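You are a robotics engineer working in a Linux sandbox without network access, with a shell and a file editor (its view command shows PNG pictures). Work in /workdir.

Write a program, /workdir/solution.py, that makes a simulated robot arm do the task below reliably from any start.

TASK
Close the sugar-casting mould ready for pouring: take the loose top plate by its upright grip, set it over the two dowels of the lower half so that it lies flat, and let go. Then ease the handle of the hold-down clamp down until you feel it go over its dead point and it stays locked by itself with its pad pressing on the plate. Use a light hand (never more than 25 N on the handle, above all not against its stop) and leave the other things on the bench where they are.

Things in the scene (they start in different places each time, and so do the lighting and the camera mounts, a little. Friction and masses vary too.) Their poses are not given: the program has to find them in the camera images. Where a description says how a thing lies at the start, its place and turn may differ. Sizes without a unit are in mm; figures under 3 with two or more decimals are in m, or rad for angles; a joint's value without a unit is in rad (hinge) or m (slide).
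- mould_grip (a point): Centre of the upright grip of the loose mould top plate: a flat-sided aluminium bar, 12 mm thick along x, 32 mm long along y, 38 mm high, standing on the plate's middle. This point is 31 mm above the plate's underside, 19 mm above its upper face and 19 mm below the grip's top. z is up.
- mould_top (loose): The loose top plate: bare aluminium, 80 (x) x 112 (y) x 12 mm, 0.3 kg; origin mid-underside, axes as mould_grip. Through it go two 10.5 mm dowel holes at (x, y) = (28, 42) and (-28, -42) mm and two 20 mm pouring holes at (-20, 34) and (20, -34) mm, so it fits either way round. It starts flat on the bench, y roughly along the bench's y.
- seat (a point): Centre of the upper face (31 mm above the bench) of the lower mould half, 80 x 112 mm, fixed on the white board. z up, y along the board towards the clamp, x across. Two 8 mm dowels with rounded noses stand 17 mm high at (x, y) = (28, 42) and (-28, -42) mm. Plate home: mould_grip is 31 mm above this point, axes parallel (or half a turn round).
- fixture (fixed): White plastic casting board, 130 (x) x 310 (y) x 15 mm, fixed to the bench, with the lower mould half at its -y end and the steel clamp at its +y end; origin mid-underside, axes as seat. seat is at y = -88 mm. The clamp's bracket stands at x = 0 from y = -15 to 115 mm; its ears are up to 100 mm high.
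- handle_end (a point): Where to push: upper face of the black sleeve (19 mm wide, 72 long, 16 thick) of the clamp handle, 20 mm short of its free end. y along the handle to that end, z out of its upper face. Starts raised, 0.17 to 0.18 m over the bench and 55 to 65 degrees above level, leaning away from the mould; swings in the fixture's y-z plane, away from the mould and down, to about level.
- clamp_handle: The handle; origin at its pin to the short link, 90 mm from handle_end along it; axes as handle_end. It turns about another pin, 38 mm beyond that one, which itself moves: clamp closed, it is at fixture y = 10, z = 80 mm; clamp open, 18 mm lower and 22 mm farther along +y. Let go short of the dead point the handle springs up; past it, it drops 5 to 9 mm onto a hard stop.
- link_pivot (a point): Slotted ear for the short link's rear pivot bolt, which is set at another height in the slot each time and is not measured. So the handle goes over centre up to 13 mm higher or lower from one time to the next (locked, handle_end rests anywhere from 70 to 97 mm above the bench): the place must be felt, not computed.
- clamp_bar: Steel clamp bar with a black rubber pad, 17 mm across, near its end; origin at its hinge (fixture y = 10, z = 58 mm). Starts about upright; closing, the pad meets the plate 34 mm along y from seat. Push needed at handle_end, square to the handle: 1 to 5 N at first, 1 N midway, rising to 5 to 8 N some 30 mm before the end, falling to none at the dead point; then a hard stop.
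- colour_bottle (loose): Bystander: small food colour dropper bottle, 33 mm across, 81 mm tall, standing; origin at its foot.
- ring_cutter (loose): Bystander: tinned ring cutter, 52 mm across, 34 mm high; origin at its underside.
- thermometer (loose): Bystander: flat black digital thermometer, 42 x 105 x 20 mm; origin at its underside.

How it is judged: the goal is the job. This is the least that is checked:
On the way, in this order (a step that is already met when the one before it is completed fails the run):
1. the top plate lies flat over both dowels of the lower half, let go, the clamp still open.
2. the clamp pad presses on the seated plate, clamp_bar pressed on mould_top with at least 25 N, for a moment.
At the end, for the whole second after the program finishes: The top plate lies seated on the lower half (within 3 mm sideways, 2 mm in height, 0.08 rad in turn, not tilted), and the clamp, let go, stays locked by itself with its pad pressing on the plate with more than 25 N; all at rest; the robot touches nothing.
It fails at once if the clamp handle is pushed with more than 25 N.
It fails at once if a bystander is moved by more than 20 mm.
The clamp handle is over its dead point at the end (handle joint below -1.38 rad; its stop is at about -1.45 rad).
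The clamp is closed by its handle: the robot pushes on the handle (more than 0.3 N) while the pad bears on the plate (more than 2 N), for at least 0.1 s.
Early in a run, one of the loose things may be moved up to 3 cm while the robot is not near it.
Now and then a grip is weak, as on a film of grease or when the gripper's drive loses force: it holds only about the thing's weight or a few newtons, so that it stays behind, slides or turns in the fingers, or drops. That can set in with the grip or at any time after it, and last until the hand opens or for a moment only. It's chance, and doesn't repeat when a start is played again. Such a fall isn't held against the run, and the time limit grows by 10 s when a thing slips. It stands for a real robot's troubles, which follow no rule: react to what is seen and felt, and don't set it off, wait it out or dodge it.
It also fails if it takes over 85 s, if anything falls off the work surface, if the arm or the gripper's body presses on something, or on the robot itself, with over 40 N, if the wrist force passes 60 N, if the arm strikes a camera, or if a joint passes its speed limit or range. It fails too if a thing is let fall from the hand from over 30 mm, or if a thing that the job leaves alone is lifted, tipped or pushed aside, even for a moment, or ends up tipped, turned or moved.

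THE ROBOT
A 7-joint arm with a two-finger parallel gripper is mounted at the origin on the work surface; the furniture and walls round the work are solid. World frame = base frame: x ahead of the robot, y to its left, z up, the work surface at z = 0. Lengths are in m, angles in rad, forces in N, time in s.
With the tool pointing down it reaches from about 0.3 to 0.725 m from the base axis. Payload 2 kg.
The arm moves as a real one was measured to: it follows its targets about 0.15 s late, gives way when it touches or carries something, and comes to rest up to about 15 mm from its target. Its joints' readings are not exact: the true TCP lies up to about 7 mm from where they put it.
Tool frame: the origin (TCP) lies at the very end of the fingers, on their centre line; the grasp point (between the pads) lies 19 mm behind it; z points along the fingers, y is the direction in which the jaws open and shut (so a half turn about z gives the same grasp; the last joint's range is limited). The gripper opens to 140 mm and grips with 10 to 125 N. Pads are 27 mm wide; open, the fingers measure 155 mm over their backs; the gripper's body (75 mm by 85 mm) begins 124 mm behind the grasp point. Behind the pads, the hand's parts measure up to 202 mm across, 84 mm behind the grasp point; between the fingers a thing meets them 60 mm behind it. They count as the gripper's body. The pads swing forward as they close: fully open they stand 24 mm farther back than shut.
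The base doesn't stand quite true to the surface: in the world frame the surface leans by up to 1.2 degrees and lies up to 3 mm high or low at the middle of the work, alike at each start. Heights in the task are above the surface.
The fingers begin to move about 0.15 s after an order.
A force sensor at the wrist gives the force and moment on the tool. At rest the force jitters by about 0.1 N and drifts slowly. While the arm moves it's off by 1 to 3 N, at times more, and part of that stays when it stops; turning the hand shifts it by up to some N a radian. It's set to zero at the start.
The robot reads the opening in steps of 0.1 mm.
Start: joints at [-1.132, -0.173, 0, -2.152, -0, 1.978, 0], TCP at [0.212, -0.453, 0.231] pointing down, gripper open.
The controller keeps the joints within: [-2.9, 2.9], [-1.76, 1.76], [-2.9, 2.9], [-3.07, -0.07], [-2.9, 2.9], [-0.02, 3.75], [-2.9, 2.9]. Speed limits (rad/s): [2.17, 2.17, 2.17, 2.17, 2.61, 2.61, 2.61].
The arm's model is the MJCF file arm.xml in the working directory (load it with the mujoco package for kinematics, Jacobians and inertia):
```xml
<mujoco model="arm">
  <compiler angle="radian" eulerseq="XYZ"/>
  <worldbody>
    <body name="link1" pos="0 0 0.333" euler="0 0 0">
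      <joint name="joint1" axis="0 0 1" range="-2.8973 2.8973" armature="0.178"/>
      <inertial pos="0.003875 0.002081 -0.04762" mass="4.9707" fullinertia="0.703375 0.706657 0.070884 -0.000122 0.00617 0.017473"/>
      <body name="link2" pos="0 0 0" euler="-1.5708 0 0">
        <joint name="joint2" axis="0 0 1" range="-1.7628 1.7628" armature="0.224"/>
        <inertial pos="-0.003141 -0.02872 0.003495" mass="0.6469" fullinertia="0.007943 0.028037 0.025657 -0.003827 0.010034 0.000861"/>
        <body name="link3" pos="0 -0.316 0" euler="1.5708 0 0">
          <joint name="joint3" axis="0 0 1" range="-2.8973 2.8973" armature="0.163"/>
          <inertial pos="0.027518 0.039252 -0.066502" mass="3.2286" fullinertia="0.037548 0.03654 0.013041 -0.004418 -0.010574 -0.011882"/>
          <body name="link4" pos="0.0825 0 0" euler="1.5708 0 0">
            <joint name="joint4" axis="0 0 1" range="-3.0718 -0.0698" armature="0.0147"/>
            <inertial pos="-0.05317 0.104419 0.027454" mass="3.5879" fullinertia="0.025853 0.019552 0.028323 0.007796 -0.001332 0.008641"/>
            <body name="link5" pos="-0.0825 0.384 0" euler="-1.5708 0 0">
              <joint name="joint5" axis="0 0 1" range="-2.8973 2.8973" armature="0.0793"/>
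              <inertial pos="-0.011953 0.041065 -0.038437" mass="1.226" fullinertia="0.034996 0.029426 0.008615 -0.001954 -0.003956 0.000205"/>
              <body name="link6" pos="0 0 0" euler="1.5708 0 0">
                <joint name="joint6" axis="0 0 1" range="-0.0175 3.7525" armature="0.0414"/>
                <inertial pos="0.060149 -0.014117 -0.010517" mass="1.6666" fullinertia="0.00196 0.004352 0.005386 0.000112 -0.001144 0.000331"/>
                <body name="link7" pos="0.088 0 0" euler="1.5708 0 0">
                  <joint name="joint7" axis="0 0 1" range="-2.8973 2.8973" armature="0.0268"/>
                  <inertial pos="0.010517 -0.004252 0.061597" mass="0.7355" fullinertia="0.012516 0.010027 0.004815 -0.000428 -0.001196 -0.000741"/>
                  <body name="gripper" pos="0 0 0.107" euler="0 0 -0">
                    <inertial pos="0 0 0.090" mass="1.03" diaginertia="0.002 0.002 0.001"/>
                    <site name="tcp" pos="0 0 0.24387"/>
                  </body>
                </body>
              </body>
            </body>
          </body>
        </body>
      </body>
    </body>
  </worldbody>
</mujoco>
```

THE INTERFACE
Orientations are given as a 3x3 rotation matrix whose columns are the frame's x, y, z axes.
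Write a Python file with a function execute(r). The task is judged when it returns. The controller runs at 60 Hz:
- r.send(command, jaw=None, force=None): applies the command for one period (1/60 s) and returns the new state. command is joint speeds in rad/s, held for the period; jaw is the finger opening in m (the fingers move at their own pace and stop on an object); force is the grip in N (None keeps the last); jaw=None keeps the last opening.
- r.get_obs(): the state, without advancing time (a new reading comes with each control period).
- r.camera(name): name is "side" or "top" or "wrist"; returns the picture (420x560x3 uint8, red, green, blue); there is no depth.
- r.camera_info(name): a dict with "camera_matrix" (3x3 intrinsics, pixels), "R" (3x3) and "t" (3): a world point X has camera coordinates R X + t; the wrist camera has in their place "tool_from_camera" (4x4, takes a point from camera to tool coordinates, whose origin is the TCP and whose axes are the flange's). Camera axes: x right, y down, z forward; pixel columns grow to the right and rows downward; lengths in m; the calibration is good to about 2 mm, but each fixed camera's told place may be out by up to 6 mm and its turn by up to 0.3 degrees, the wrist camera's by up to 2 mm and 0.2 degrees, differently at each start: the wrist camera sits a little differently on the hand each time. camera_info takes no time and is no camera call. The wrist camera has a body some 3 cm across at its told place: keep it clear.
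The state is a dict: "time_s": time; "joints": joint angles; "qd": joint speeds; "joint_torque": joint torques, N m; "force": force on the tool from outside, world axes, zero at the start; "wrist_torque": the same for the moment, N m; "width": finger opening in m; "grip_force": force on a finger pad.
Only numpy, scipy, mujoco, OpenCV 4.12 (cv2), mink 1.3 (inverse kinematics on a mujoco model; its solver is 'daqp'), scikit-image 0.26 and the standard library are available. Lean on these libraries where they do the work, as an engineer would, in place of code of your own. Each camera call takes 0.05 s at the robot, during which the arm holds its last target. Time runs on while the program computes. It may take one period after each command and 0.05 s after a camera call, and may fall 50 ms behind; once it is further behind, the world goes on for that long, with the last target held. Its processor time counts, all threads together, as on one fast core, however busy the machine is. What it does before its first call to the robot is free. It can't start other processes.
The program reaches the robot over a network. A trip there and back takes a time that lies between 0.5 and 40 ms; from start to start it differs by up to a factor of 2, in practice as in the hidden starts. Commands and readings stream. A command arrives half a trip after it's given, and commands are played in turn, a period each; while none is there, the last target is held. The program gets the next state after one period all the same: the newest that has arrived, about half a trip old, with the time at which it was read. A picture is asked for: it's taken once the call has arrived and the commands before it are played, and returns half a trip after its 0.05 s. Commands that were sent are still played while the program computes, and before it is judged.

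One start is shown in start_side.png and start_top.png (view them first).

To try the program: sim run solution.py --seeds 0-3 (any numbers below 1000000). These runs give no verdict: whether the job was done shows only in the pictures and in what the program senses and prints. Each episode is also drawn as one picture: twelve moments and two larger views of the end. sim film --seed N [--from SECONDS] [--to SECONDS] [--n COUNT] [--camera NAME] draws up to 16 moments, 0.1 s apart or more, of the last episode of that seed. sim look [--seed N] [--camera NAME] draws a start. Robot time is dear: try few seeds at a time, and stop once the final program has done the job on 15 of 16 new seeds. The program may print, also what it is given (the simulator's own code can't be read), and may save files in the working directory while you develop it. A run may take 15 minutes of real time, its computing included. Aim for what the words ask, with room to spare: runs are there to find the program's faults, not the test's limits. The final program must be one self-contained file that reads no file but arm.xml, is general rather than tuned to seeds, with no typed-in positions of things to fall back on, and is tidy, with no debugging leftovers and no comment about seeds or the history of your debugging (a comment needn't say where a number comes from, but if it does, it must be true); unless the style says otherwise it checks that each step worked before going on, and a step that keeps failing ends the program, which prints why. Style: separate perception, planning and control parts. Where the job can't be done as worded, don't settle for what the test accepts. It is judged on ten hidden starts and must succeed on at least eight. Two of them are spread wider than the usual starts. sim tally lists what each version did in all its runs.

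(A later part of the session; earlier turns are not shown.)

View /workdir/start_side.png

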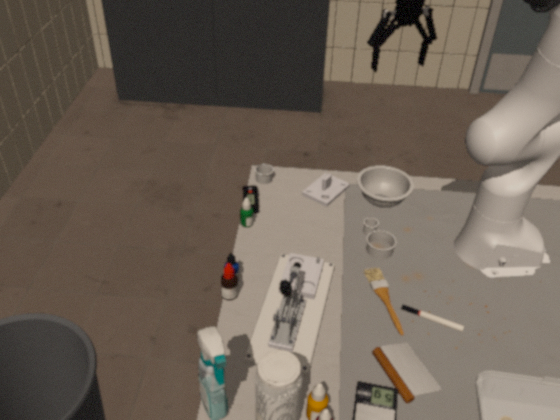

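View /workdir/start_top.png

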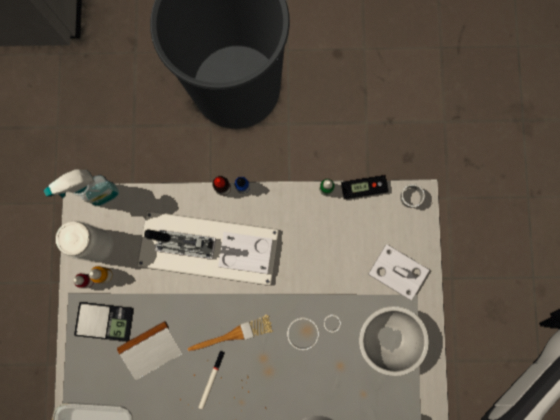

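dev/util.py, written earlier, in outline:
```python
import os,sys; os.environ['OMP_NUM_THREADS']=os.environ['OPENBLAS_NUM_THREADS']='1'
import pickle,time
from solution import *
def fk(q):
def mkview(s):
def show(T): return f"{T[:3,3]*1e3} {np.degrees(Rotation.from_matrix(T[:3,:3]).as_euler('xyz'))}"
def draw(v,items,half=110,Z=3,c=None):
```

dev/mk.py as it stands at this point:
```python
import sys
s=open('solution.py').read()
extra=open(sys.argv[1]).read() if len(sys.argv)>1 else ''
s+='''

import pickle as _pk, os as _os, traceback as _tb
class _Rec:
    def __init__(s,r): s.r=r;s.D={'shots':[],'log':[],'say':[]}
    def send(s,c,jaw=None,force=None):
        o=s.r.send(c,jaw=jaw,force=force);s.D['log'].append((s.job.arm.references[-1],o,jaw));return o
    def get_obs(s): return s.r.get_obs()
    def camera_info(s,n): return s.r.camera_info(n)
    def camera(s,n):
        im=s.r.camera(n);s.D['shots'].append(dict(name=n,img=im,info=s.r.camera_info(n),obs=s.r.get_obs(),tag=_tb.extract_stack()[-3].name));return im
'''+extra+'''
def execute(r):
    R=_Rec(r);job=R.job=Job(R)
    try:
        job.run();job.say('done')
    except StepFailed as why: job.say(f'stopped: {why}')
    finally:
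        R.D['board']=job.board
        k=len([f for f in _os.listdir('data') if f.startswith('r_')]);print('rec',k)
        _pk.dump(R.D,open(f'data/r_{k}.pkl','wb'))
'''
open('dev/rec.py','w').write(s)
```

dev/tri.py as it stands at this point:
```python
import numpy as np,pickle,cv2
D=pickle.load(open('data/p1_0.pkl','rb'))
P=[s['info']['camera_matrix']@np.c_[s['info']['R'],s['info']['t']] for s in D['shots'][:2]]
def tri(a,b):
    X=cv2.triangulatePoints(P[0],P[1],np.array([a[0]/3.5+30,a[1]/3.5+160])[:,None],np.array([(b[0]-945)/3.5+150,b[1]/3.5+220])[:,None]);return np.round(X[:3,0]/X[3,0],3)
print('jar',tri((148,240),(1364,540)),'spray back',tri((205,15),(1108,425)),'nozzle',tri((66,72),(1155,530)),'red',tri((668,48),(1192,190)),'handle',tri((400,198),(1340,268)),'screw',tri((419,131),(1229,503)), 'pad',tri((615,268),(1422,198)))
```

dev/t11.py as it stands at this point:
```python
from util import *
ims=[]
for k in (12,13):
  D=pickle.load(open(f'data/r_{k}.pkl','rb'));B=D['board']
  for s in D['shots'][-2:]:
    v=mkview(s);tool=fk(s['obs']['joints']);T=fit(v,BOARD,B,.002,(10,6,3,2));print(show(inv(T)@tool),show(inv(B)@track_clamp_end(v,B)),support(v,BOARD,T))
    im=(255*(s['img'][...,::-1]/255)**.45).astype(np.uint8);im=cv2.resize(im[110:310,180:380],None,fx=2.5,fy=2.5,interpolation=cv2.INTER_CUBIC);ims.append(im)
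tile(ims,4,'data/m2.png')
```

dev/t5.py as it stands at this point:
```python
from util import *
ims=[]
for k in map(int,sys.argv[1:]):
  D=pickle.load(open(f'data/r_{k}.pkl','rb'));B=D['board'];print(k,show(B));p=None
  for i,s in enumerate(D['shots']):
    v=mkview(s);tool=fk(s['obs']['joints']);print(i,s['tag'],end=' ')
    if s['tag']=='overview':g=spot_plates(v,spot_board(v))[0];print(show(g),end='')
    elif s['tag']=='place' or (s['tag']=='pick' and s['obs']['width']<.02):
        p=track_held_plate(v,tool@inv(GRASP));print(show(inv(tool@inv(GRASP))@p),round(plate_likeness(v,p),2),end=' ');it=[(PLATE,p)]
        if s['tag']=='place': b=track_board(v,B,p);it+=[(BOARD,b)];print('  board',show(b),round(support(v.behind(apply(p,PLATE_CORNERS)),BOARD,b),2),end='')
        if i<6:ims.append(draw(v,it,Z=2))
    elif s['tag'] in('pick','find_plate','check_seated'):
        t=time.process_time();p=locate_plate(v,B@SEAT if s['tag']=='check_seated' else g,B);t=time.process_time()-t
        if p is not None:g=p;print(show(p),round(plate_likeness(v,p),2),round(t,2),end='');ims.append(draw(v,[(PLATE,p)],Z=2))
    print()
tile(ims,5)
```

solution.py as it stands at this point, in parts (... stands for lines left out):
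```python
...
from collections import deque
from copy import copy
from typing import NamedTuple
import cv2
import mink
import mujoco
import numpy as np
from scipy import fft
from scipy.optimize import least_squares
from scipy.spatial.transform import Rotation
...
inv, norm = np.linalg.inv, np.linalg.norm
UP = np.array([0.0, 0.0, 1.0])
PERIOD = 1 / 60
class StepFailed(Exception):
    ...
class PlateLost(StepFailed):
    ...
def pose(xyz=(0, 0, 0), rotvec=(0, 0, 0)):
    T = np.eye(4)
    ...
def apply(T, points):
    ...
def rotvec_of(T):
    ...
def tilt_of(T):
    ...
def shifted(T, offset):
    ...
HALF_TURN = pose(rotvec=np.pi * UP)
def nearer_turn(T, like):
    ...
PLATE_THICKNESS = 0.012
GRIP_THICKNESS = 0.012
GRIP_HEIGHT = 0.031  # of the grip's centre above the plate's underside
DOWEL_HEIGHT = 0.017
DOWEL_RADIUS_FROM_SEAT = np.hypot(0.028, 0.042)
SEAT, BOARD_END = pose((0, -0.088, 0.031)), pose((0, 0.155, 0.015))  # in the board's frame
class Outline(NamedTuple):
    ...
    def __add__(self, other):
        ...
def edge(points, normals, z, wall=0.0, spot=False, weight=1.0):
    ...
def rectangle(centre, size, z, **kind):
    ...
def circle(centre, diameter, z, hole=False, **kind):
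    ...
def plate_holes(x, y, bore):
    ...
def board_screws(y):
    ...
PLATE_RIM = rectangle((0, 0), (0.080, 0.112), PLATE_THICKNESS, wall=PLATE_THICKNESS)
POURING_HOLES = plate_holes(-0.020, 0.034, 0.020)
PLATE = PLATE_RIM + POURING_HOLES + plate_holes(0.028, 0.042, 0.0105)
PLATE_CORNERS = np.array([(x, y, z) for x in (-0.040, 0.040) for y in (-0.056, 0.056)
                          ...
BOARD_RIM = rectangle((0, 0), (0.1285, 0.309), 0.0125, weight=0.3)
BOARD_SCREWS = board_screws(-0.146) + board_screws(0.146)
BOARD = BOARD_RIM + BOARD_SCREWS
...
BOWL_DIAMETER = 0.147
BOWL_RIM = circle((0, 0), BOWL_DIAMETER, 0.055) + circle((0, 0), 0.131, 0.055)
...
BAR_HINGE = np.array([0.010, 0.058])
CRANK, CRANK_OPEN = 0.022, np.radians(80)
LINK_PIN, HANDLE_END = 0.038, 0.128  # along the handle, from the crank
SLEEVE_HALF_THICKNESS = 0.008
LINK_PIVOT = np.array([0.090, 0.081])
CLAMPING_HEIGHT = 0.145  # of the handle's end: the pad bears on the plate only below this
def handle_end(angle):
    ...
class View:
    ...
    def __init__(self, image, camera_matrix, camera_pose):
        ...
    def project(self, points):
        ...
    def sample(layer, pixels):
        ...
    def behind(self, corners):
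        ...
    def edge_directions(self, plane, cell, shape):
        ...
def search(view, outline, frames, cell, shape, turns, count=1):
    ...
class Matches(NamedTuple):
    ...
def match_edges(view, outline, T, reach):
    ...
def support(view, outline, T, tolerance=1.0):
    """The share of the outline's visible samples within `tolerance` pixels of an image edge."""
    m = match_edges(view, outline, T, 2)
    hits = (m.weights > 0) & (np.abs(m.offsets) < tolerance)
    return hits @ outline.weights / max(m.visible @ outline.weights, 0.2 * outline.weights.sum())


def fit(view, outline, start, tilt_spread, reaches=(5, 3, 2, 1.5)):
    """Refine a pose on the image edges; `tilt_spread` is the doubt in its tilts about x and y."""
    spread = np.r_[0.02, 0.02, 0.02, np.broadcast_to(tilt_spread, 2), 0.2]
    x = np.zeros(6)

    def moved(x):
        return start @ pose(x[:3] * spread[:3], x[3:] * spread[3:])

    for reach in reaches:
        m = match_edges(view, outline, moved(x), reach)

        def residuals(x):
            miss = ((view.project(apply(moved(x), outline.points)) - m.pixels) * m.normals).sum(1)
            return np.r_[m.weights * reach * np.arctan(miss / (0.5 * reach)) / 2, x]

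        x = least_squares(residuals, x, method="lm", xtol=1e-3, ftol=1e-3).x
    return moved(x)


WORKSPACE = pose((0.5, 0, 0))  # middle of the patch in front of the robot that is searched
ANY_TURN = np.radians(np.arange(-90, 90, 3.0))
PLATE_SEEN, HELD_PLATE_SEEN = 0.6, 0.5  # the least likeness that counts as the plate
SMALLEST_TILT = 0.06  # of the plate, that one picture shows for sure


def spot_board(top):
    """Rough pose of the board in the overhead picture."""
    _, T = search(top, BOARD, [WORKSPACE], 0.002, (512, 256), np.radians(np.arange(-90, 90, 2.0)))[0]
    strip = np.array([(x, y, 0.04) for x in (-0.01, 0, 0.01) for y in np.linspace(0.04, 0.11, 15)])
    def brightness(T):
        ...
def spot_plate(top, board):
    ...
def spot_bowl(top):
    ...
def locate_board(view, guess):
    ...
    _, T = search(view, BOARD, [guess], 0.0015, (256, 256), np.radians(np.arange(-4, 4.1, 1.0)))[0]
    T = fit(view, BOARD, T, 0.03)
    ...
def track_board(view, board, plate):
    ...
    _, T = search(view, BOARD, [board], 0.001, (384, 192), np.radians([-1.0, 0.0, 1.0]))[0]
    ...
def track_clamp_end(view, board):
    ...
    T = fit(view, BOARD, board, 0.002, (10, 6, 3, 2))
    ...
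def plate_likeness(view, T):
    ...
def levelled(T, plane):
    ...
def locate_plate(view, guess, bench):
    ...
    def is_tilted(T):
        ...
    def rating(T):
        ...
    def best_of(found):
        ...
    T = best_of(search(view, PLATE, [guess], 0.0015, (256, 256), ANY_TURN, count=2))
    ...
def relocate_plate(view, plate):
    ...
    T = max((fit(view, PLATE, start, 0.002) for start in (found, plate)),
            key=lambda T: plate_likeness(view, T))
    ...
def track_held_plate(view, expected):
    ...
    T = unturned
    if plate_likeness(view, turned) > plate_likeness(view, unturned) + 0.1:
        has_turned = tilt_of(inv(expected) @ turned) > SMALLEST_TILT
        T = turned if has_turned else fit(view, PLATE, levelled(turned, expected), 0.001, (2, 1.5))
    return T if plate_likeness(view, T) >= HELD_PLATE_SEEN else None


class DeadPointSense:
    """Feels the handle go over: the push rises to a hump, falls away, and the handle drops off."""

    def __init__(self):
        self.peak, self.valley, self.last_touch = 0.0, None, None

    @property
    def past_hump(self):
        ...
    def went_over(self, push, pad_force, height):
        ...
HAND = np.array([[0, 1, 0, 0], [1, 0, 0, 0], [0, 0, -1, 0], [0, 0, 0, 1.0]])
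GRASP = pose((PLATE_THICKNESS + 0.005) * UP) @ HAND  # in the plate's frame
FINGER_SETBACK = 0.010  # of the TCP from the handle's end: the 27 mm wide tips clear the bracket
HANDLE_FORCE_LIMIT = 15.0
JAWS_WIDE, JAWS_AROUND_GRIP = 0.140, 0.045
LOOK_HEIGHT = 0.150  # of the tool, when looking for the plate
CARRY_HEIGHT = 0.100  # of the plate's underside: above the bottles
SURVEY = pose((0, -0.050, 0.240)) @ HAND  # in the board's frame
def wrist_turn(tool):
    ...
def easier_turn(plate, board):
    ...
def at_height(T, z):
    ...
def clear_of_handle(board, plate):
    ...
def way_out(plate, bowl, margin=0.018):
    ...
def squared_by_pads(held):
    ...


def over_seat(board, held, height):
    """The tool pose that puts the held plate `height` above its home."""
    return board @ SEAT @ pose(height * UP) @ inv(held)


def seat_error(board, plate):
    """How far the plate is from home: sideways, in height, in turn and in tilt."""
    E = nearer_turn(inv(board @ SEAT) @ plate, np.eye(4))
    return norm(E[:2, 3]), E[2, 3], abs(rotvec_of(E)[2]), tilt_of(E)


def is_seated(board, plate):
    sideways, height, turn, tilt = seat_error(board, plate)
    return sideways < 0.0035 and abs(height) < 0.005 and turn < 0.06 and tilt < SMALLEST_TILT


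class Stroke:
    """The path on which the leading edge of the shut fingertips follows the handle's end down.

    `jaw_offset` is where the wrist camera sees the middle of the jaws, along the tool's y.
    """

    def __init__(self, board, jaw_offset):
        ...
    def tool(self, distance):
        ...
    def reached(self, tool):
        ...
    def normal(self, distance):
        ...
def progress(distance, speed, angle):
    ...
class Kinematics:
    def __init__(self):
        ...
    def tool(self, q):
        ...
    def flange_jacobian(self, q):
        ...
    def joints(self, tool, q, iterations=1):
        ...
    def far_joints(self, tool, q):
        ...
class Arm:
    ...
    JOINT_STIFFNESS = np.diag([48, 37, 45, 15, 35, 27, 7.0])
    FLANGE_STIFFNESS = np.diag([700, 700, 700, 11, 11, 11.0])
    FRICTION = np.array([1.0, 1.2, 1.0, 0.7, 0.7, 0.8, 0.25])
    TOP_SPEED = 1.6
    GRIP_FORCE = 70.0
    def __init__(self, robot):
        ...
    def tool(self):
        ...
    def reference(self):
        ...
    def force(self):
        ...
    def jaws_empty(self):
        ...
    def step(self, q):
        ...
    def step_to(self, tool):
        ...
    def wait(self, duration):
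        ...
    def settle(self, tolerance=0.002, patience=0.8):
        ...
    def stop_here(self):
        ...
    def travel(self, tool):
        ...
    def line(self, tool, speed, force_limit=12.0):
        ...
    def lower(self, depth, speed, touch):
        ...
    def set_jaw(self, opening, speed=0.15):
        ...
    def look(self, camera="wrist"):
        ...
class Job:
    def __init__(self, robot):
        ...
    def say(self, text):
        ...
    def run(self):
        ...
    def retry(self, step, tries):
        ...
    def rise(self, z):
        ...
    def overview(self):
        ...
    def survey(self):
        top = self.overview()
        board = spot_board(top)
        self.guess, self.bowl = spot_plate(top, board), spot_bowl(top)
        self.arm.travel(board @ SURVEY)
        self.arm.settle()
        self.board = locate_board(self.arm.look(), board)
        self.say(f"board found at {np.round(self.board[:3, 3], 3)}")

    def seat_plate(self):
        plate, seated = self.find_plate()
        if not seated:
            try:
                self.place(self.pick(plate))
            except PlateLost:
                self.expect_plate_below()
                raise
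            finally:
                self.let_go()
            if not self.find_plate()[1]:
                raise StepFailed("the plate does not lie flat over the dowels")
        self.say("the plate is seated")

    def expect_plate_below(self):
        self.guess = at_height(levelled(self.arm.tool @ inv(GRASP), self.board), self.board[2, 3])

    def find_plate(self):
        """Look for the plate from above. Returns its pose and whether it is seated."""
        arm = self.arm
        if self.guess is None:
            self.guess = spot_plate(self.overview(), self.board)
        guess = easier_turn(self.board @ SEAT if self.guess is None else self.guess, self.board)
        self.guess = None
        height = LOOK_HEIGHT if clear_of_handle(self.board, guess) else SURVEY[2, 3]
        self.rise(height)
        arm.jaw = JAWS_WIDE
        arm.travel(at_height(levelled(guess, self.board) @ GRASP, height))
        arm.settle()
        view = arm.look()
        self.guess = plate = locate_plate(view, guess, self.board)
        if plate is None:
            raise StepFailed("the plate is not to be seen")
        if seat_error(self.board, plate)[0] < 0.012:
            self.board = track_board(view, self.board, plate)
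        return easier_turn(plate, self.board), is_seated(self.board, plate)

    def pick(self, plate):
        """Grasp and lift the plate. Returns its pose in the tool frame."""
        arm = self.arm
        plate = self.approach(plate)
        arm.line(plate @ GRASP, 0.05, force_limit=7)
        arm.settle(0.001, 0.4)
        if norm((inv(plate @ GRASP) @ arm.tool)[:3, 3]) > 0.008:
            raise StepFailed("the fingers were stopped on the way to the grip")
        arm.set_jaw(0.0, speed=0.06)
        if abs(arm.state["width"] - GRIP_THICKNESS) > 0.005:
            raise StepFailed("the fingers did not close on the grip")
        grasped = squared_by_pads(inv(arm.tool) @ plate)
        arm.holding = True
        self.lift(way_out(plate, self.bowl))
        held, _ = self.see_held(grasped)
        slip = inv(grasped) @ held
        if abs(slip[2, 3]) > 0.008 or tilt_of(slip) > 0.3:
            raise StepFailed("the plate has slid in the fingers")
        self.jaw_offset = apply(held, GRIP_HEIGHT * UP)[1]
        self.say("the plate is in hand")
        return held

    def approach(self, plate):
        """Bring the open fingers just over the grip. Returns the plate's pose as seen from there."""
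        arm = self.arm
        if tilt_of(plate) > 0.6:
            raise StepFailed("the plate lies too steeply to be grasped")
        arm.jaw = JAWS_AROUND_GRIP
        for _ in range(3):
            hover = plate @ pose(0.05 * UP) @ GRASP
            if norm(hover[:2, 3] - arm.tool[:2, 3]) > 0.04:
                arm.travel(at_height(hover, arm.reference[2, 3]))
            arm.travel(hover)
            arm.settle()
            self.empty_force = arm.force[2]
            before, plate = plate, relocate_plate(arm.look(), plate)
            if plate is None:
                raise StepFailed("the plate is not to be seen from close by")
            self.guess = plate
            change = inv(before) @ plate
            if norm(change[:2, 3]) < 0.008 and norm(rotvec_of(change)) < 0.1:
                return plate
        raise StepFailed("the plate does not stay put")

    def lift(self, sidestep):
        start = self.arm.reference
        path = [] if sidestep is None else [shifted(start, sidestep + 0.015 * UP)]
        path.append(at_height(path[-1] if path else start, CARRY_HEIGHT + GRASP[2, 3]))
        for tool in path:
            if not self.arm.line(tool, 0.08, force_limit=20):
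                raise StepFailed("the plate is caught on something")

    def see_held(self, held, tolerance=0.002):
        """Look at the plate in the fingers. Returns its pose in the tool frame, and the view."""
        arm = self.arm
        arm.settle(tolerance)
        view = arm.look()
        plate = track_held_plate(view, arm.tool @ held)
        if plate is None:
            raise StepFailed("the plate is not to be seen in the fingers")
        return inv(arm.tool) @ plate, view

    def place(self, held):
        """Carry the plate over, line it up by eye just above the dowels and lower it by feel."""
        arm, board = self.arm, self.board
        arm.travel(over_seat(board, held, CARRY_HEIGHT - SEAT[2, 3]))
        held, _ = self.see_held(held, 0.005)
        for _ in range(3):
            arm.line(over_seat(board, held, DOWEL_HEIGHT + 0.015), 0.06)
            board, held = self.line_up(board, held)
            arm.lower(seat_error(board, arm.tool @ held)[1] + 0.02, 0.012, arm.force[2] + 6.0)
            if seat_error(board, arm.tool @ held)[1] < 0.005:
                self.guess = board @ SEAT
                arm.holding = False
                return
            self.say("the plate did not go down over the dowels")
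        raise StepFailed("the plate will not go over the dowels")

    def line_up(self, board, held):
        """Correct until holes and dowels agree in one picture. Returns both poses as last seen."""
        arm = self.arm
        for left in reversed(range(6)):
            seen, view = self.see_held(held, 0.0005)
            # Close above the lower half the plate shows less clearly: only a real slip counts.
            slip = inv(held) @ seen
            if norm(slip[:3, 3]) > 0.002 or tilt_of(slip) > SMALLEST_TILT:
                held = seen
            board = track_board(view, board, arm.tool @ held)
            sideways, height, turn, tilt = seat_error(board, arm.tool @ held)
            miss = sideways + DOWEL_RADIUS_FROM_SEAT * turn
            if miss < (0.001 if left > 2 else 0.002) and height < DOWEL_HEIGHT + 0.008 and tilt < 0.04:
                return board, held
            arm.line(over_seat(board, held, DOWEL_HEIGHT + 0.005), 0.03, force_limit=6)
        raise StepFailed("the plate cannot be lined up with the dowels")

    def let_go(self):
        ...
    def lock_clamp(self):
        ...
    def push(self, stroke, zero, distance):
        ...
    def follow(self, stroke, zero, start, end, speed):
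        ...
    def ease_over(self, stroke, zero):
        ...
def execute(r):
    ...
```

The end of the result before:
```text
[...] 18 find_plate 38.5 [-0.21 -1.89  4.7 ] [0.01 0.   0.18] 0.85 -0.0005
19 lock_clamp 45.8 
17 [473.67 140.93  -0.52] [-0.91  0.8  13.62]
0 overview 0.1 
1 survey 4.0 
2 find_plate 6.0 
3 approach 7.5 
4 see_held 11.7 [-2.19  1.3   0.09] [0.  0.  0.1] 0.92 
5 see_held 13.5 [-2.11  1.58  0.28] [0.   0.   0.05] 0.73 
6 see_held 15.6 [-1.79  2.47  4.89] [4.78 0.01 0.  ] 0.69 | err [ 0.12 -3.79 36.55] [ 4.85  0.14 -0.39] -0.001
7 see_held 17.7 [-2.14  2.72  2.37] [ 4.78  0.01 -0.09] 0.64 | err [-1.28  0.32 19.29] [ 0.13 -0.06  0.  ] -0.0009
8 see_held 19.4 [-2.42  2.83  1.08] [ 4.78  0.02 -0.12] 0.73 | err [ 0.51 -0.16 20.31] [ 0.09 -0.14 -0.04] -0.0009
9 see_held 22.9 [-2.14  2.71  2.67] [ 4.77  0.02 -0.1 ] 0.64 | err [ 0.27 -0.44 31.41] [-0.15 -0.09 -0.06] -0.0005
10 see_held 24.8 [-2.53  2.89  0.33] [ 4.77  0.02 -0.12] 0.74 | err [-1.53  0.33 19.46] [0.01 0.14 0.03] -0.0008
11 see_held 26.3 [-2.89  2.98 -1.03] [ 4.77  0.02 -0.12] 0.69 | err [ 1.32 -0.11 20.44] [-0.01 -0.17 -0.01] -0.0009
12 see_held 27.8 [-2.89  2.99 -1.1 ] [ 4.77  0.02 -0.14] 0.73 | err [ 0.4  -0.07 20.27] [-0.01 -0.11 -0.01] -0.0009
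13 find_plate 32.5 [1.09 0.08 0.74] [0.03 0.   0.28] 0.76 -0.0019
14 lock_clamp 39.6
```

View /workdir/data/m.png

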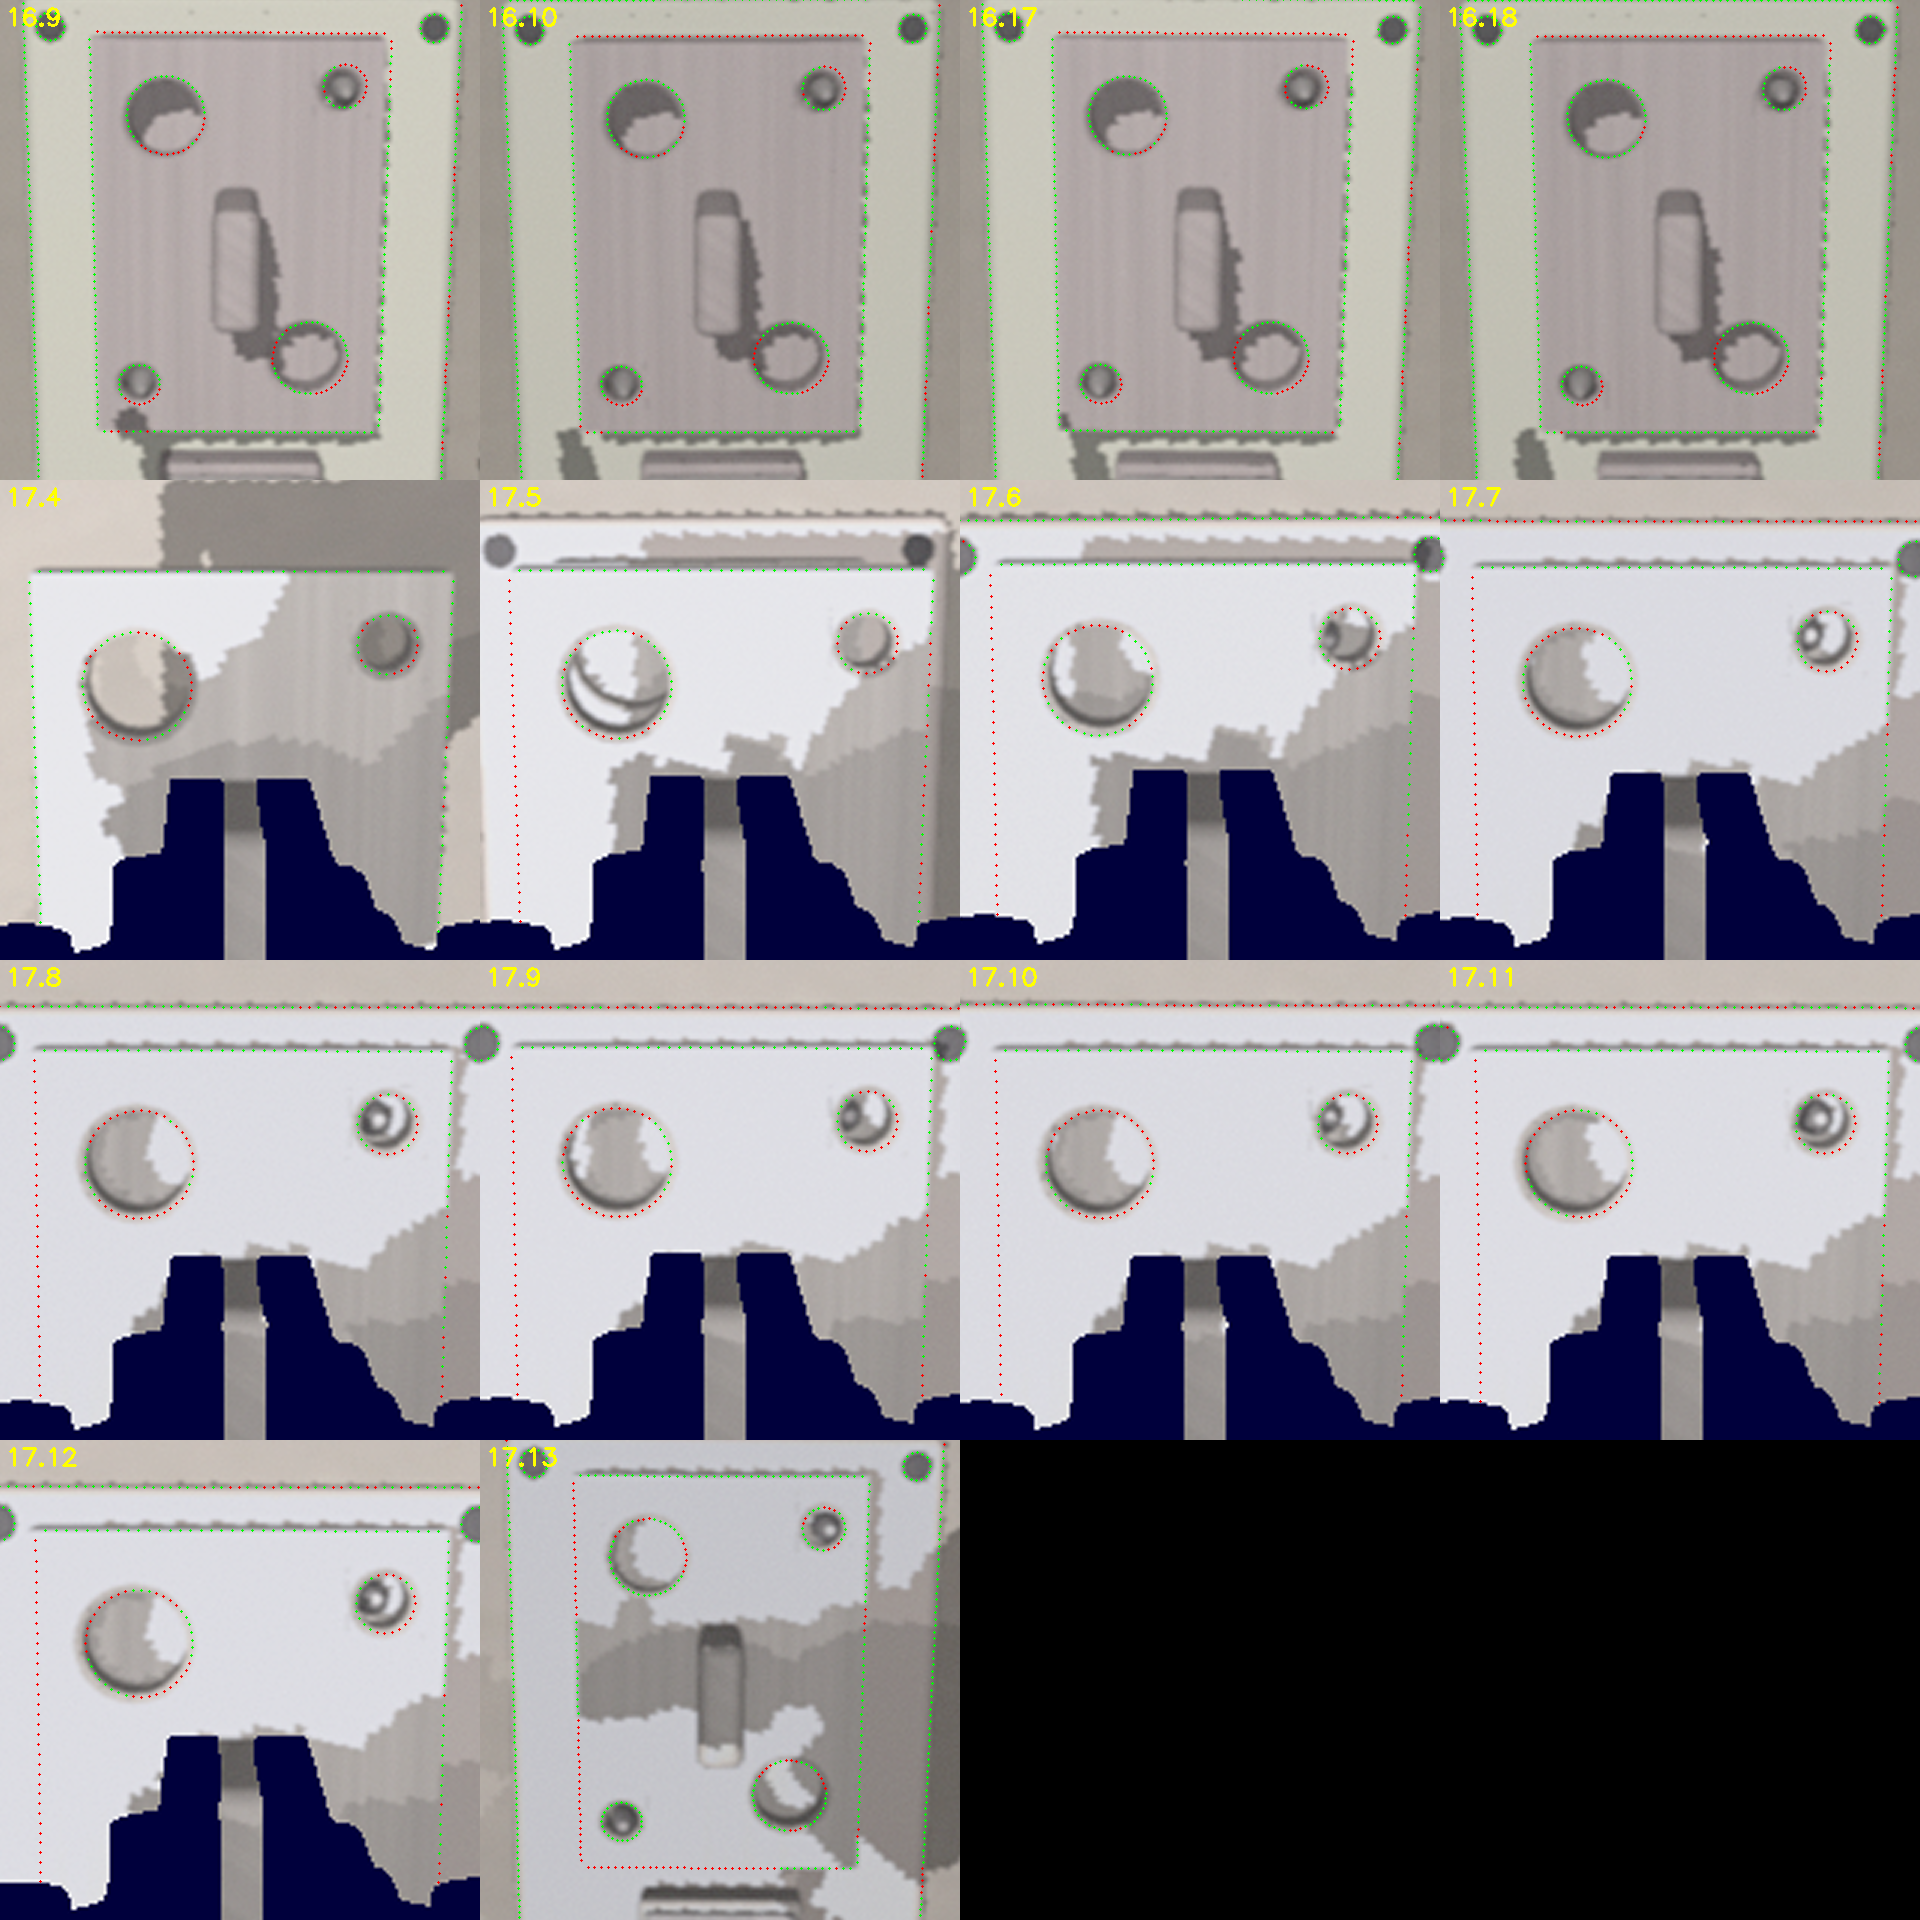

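```bash
cd /workdir; for s in $(seq 3000 3099); do echo $s $(sim look --seed $s --camera top | cut -d' ' -f2); done > data/looks.txt; cat > dev/t14.py <<'E'
from util import *
from multiprocessing import Pool
P=pickle.load(open('data/p1_0.pkl','rb'))['shots'][0]
def f(l):
    s,fn=l.split();img=cv2.imread(fn)[...,::-1].copy();v=mkview(dict(P,img=img))
    bs=search(v,BOARD,[WORKSPACE],.002,(512,256),np.radians(np.arange(-90,90,2.)),count=2);b=spot_board(v)
    ps=search(v.behind(apply(b,BOARD_RIM.points)),PLATE,[WORKSPACE],.002,(512,256),ANY_TURN,count=2);p=ps[0][1]
    im=img[...,::-1].copy()
    for O,T in((BOARD,b),(PLATE,p)):
        for a in v.project(apply(T,O.points))[::6]:im[min(int(a[1]+.5),419),int(a[0]+.5)]=(0,0,255)
    return (int(s),ps[0][0],ps[1][0],bs[0][0],bs[1][0],np.degrees(rotvec_of(b)[2])),cv2.putText(im[150:400,40:470].copy(),s,(5,240),0,.7,(0,255,255),2)
R=Pool(4).map(f,open('data/looks.txt').read().splitlines());A=np.array([r[0] for r in R]);k=np.argsort(A[:,1]+A[:,3])[:12];print(A[k]);print(A.min(0),A.max(0),(A[:,1]-A[:,2]).min(),(A[:,3]-A[:,4]).min());tile([R[i][1] for i in k],4)
E
python dev/t14.py
```

View /workdir/data/m.png

```text
[[3063.      0.71    0.32    0.62    0.43   12.  ]
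 [3091.      0.75    0.31    0.63    0.43    6.  ]
 [3001.      0.72    0.35    0.65    0.45    6.  ]
 [3026.      0.71    0.39    0.7     0.44    2.  ]
 [3051.      0.83    0.41    0.58    0.44   -4.  ]
 [3071.      0.77    0.33    0.69    0.47  -10.  ]
 [3039.      0.83    0.4     0.67    0.48  -12.  ]
 [3019.      0.93    0.37    0.59    0.46    4.  ]
 [3016.      0.78    0.34    0.74    0.47   12.  ]
 [3042.      0.91    0.39    0.62    0.47    8.  ]
 [3013.      0.8     0.36    0.74    0.44  -10.  ]
 [3098.      0.84    0.36    0.7     0.5    -6.  ]]
[3000.      0.71    0.31    0.58    0.41  -16.  ] [3099.      0.96    0.46    0.93    0.54   18.  ] 0.32673531770706177 0.12776696681976318
```

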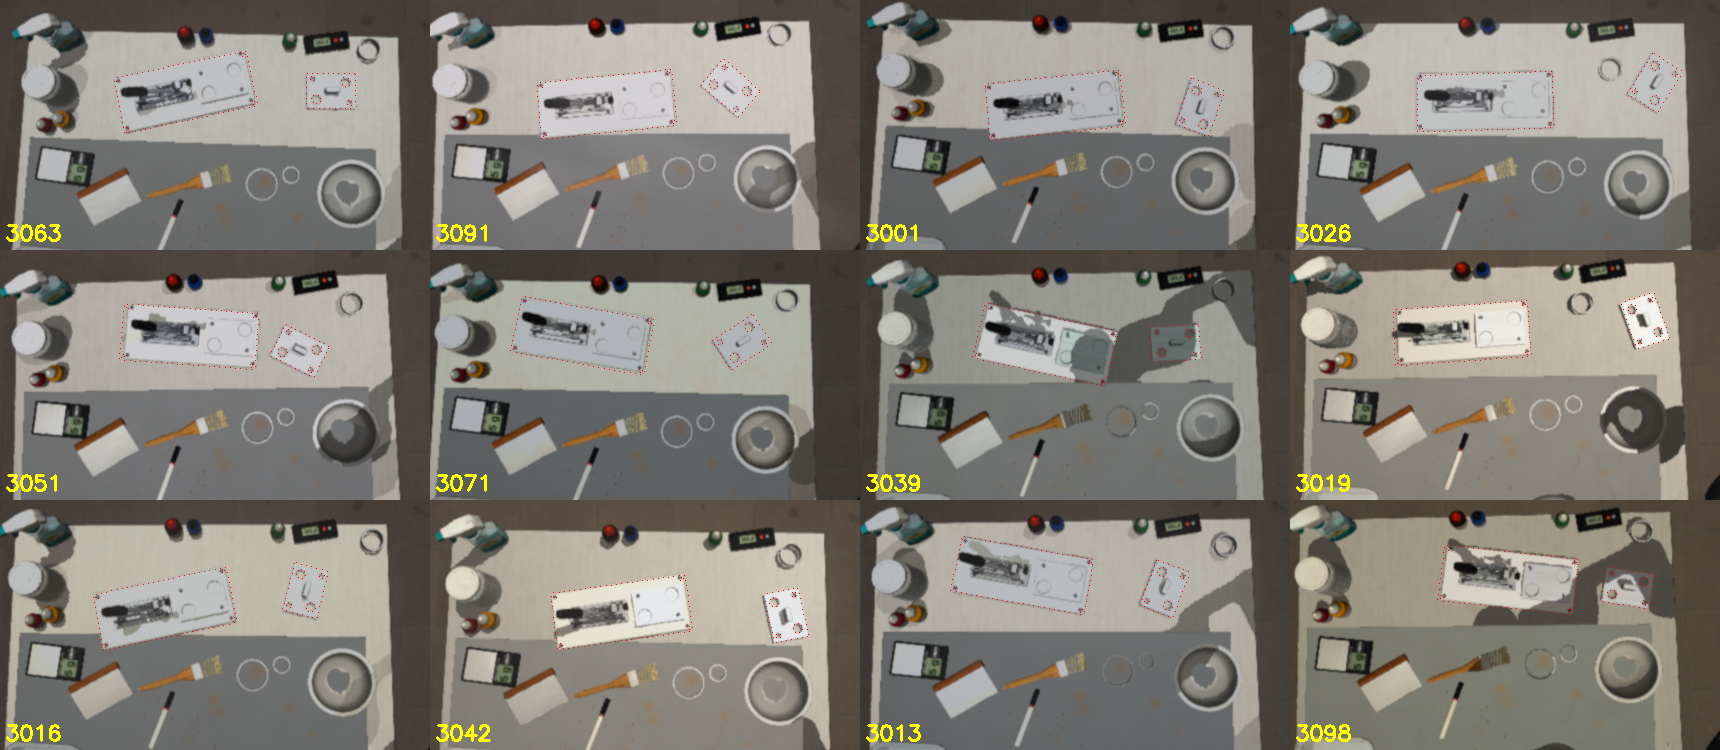

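```bash
cd /workdir; python - <<'E'
exec(open('dev/ed.py').read())
rep('''def fit(view, outline, start, tilt_spread, reaches=(5, 3, 2, 1.5)):
    """Refine a pose on the image edges; `tilt_spread` is the doubt in its tilts about x and y."""
    spread = np.r_[0.02, 0.02, 0.02,''','''def fit(view, outline, start, tilt_spread, reaches=(5, 3, 2, 1.5), height_spread=0.02):
    """Refine a pose on the image edges. The spreads say how far its tilts and height may be out."""
    spread = np.r_[0.02, 0.02, height_spread,''')
cut("def is_seated(board","class Stroke","")
cut("def seat_error(","class Stroke","")
rep("class DeadPointSense:",'''def recheck_held_plate(view, expected):
    """Pose of the held plate over the board, where it may show poorly: only a clear slip counts."""
    T = track_held_plate(view, expected)
    slipped = T is not None and plate_likeness(view, T) > plate_likeness(view, expected) + CLEARLY_BETTER
    return T if slipped else expected


def seat_error(board, plate):
    """How far the plate is from home: the most a hole can be off its dowel, height, and tilt."""
    E = nearer_turn(inv(board @ SEAT) @ plate, np.eye(4))
    return norm(E[:2, 3]) + DOWEL_RADIUS_FROM_SEAT * abs(rotvec_of(E)[2]), E[2, 3], tilt_of(E)


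def is_seated(view, board, rival):
    """Whether the plate shows flat over both dowels, and no rival pose fits clearly better."""
    T = fit(view, PLATE, board @ SEAT, 0.001, (4, 3, 2), height_spread=0.0001)
    if rival is not None and plate_likeness(view, rival) > plate_likeness(view, T) + CLEARLY_BETTER:
        return False
    return seat_error(board, T)[0] < 0.003 and support(view, POURING_HOLES, T, 1.8) > 0.45


class DeadPointSense:''')
rep("SMALLEST_TILT = 0.06","CLEARLY_BETTER = 0.2  # in likeness\nSMALLEST_TILT = 0.06")
save()
E
cat > dev/t15.py <<'E'
from util import *
from multiprocessing import Pool
def f(k):
  D=pickle.load(open(f'data/r_{k}.pkl','rb'));B=locate_board(mkview(D['shots'][1]),D['board']);out=[];held=None;hs=[]
  for i,s in enumerate(D['shots']):
    v=mkview(s);tool=fk(s['obs']['joints']);near=norm((inv(B@SEAT)@tool)[:2,3])<.045
    if s['obs']['width']<.02 and s['tag'] in('see_held','place','pick','recheck'):
        if held is None: held=inv(tool)@track_held_plate(v,tool@inv(GRASP));hs.append(f'|{plate_likeness(v,tool@held):.2f}')
        else:
            p=track_held_plate(v,tool@held);a=plate_likeness(v,tool@held);b=plate_likeness(v,p) if p is not None else 0;d=inv(tool@held)@p if p is not None else np.eye(4)
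            hs.append(f'{a:.2f}'+(f'<{b:.2f}({d[1,3]*1e3:.1f},{d[2,3]*1e3:.1f},{tilt_of(d):.2f})' if b>a+.1 else ''));held=inv(tool)@recheck_held_plate(v,tool@held)
    elif s['tag'] in('survey','find_plate','check_seated'):
        held=None
        if near:
            b=track_board(v,B,B@SEAT);p=locate_plate(v,B@SEAT,B);T=fit(v,PLATE,b@SEAT,.001,(4,3,2),height_spread=1e-4)
            out.append(f'{k}.{i} {s["tag"]:12} miss {seat_error(b,T)[0]*1e3:.1f} holes {support(v,POURING_HOLES,T,1.8):.2f} home {plate_likeness(v,T):.2f} rival {0 if p is None else plate_likeness(v,p):.2f} {is_seated(v,b,p)}')
    else: held=None
  return out,f'{k} '+' '.join(hs)
R=Pool(4).map(f,list(map(int,sys.argv[1:])))
print('\n'.join(sorted(sum((r[0] for r in R),[]),key=lambda l:l.split()[1]=='survey')));print('\n'.join(r[1] for r in R))
E
python dev/t15.py $(seq 0 17)
```

```text
0.7 check_seated miss 1.7 holes 0.95 home 0.90 rival 0.92 True
0.8 find_plate   miss 1.7 holes 0.97 home 0.91 rival 0.92 True
0.15 check_seated miss 1.8 holes 0.97 home 0.92 rival 0.94 True
0.16 find_plate   miss 1.7 holes 0.90 home 0.89 rival 0.89 True
0.23 check_seated miss 1.8 holes 0.97 home 0.92 rival 0.92 True
0.24 find_plate   miss 1.8 holes 0.98 home 0.91 rival 0.91 True
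0.30 check_seated miss 1.7 holes 0.97 home 0.93 rival 0.94 True
0.31 find_plate   miss 1.6 holes 0.95 home 0.90 rival 0.90 True
1.8 check_seated miss 0.9 holes 0.91 home 0.83 rival 0.95 True
2.8 check_seated miss 1.3 holes 0.95 home 0.79 rival 0.78 True
3.8 find_plate   miss 1.3 holes 0.93 home 0.87 rival 0.87 True
4.8 find_plate   miss 1.6 holes 0.95 home 0.95 rival 0.95 True
5.9 find_plate   miss 1.7 holes 0.97 home 0.77 rival 0.78 True
6.8 find_plate   miss 1.3 holes 0.93 home 0.93 rival 0.94 True
7.5 find_plate   miss 4.7 holes 0.03 home 0.11 rival 0.91 False
7.18 find_plate   miss 1.0 holes 0.95 home 0.95 rival 0.96 True
8.8 find_plate   miss 4.2 holes 0.23 home 0.29 rival 0.97 False
9.11 find_plate   miss 1.5 holes 0.93 home 0.88 rival 0.88 True
10.6 find_plate   miss 1.8 holes 0.26 home 0.30 rival 0.00 False
10.15 find_plate   miss 1.4 holes 0.98 home 0.90 rival 0.84 True
11.8 find_plate   miss 1.4 holes 0.95 home 0.83 rival 0.85 True
12.8 find_plate   miss 1.3 holes 0.88 home 0.91 rival 0.94 True
13.8 find_plate   miss 1.7 holes 0.95 home 0.93 rival 0.93 True
14.8 find_plate   miss 1.3 holes 0.93 home 0.91 rival 0.92 True
15.13 find_plate   miss 1.0 holes 0.95 home 0.93 rival 0.94 True
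16.9 find_plate   miss 1.5 holes 0.94 home 0.91 rival 0.83 True
16.10 find_plate   miss 1.2 holes 0.94 home 0.91 rival 0.84 True
16.17 find_plate   miss 0.4 holes 0.94 home 0.88 rival 0.85 True
16.18 find_plate   miss 0.4 holes 0.93 home 0.89 rival 0.85 True
17.13 find_plate   miss 1.3 holes 0.98 home 0.76 rival 0.76 True
0.1 survey       miss 2.7 holes 0.09 home 0.22 rival 0.00 False
2.1 survey       miss 2.5 holes 0.10 home 0.21 rival 0.00 False
3.1 survey       miss 1.2 holes 0.16 home 0.26 rival 0.00 False
4.1 survey       miss 1.5 holes 0.17 home 0.31 rival 0.00 False
5.1 survey       miss 2.2 holes 0.02 home 0.08 rival 0.00 False
6.1 survey       miss 0.7 holes 0.13 home 0.29 rival 0.00 False
7.1 survey       miss 1.5 holes 0.20 home 0.33 rival 0.00 False
8.1 survey       miss 3.1 holes 0.07 home 0.14 rival 0.00 False
9.1 survey       miss 2.5 holes 0.10 home 0.21 rival 0.00 False
10.1 survey       miss 0.9 holes 0.23 home 0.40 rival 0.00 False
11.1 survey       miss 2.3 holes 0.00 home 0.00 rival 0.00 False
12.1 survey       miss 1.1 holes 0.01 home 0.08 rival 0.00 False
13.1 survey       miss 2.1 holes 0.06 home 0.20 rival 0.00 False
0 |0.96 0.91 0.94 |0.83 0.87 0.87 |0.84 0.92 0.90 0.91 |0.87 0.90 0.94
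1 |0.97 0.86 0.85 0.83
2 |0.88 0.88 0.85 0.86
3 |0.93 0.92 0.95 0.95
4 |0.95 0.50<0.79(0.2,-5.8,0.00) 0.97 0.97
5 |0.93 0.76 0.74 0.75 0.72
6 |0.96 0.92 0.88 0.93
7 |0.95 |0.92 |0.92 |0.91 0.83 0.97 0.97
8 |0.82 |0.91 |0.72
9 |0.94 0.83 0.84 0.84 0.81 0.85 0.86
10 |0.94 0.20<0.53(13.5,-33.6,0.26) |0.80 |0.74 0.66 0.74 0.69
11 |0.94 0.79 0.75 0.79
12 |0.99 0.83 0.80 0.76<0.90(-0.1,-0.2,0.00)
13 |0.94 0.86 0.78 0.85
14 |0.88 0.87 0.82 0.87
15 |0.92 |0.86 0.81 0.83 0.84
16 |0.98 0.95 0.95 0.98 0.97 |0.96 0.95 0.92 0.80 0.81
17 |0.92 0.76 0.80 0.81 0.82 0.81 0.81 0.81 0.81
```

```bash
cd /workdir; python - <<'E'
exec(open('dev/ed.py').read())
rep("T, 1.8) > 0.45","T, 1.8) > 0.6")
cut("    def seat_plate(self):","    def expect_plate_below",'''    def seat_plate(self):
        plate = self.find_loose_plate()
        if plate is not None:
            try:
                self.place(self.pick(plate))
            except PlateLost:
                self.expect_plate_below()
                raise
            finally:
                self.let_go()
            if self.find_loose_plate() is not None:
                raise StepFailed("the plate does not lie flat over the dowels")
        self.say("the plate is seated")

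''')
rep('''    def find_plate(self):
        """Look for the plate from above. Returns its pose and whether it is seated."""''','''    def find_loose_plate(self):
        """Look for the plate from above. Returns its pose, or None if it is seated."""''')
cut('''        if plate is None:
            raise StepFailed("the plate is not to be seen")''',"    def pick(",'''        seat = self.board @ SEAT
        if norm(((guess if plate is None else plate) - seat)[:2, 3]) < 0.015:
            self.board = track_board(view, self.board, seat)
            if is_seated(view, self.board, plate):
                return None
        if plate is None:
            raise StepFailed("the plate is not to be seen")
        return easier_turn(plate, self.board)

''')
rep('''        held, _ = self.see_held(grasped)
''','''        arm.settle()
        plate = track_held_plate(arm.look(), arm.tool @ grasped)
        if plate is None:
            raise StepFailed("the plate is not to be seen in the fingers")
        held = inv(arm.tool) @ plate
''')
cut("    def see_held(","    def place(",'''    def see_held(self, held, tolerance):
        """Look again at the plate in the fingers. Returns its pose in the tool frame, and the view."""
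        arm = self.arm
        arm.settle(tolerance)
        view = arm.look()
        return inv(arm.tool) @ recheck_held_plate(view, arm.tool @ held), view

''')
cut("            seen, view = self.see_held","            board = track_board(view, board, arm.tool","            held, view = self.see_held(held, 0.0005)\n")
rep("""            sideways, height, turn, tilt = seat_error(board, arm.tool @ held)
            miss = sideways + DOWEL_RADIUS_FROM_SEAT * turn
""","""            miss, height, tilt = seat_error(board, arm.tool @ held)
""")
rep("if seat_error(board, arm.tool @ held)[1] < 0.005:","if seat_error(board, arm.tool @ held)[1] < DOWEL_HEIGHT / 2:")
save()
E
sed -n '/^def track_held_plate/,/^class DeadPointSense/p;/    def seat_plate/,/    def lock_clamp/p' solution.py | head -0; python dev/mk.py; sim run dev/rec.py --seeds 2002,2005,3063,3091,3026 | grep -v 'drawn\|printed\|stays down\|board found'; sed -i "s/'find_plate','check_seated'/'find_plate','find_loose_plate','check_seated'/" dev/t15.py; python dev/t15.py 18 19 20 21 22
```

```text
seed 2002: ran (38.32 s, 1.11 s of it while the program computed)
  peaks (forces smoothed over 0.04 s; joint_speed as a share of its limit): {'wrist_N': 6.62, 'joint_speed': 0.44}
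     12.5 s  the plate is in hand
     21.7 s  the plate is seated
     33.6 s  the handle went over at 99 mm, after a push of 6.7 N
     37.0 s  done
    rec 20
seed 2005: ran (42.73 s, 2.13 s of it while the program computed)
  peaks (forces smoothed over 0.04 s; joint_speed as a share of its limit): {'wrist_N': 6.04, 'joint_speed': 0.4}
     12.1 s  the plate is in hand
     24.2 s  the plate is seated
     37.3 s  the handle went over at 82 mm, after a push of 5.9 N
     41.4 s  done
    rec 21
seed 3063: ran (39.72 s, 0.92 s of it while the program computed)
  peaks (forces smoothed over 0.04 s; joint_speed as a share of its limit): {'wrist_N': 6.1, 'joint_speed': 0.42}
     12.0 s  the plate is in hand
     21.5 s  the plate is seated
     34.4 s  the handle went over at 83 mm, after a push of 6.4 N
     38.4 s  done
    rec 19
seed 3091: ran (38.88 s, 0.86 s of it while the program computed)
  peaks (forces smoothed over 0.04 s; joint_speed as a share of its limit): {'wrist_N': 7.46, 'joint_speed': 0.43}
     11.7 s  the plate is in hand
     20.9 s  the plate is seated
     33.8 s  the handle went over at 90 mm, after a push of 7.5 N
     37.6 s  done
    rec 18
seed 3026: ran (47.33 s, 1.72 s of it while the program computed)
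  peaks (forces smoothed over 0.04 s; joint_speed as a share of its limit): {'wrist_N': 7.61, 'joint_speed': 0.44}
     11.8 s  the plate slipped out of the fingers; trying again
     19.1 s  the plate is in hand
     29.9 s  the plate is seated
     42.4 s  the handle went over at 93 mm, after a push of 7.3 N
     46.0 s  done
    rec 22
5 run
18.8 find_loose_plate miss 1.5 holes 0.99 home 0.87 rival 0.88 True
19.8 find_loose_plate miss 1.3 holes 1.00 home 0.83 rival 0.81 True
20.8 find_loose_plate miss 1.4 holes 0.94 home 0.92 rival 0.85 True
21.9 find_loose_plate miss 1.6 holes 0.95 home 0.76 rival 0.76 True
22.10 find_loose_plate miss 1.7 holes 0.92 home 0.76 rival 0.78 True
18.1 survey       miss 2.9 holes 0.08 home 0.16 rival 0.00 False
19.1 survey       miss 3.6 holes 0.13 home 0.22 rival 0.00 False
18 |0.92 0.86 0.82 0.85
19 |0.98 0.88 0.87 0.85
20 |0.94 0.96 0.95 0.98
21 |0.82 0.58<0.77(0.6,-0.2,0.00) 0.57<0.70(0.7,-1.2,0.00) 0.56<0.70(0.8,-1.4,0.00) 0.56<0.73(0.7,-1.4,0.00)
22 |0.79 0.64<0.82(1.2,-1.2,0.00) 0.74<0.89(1.2,-1.7,0.00) 0.74
```

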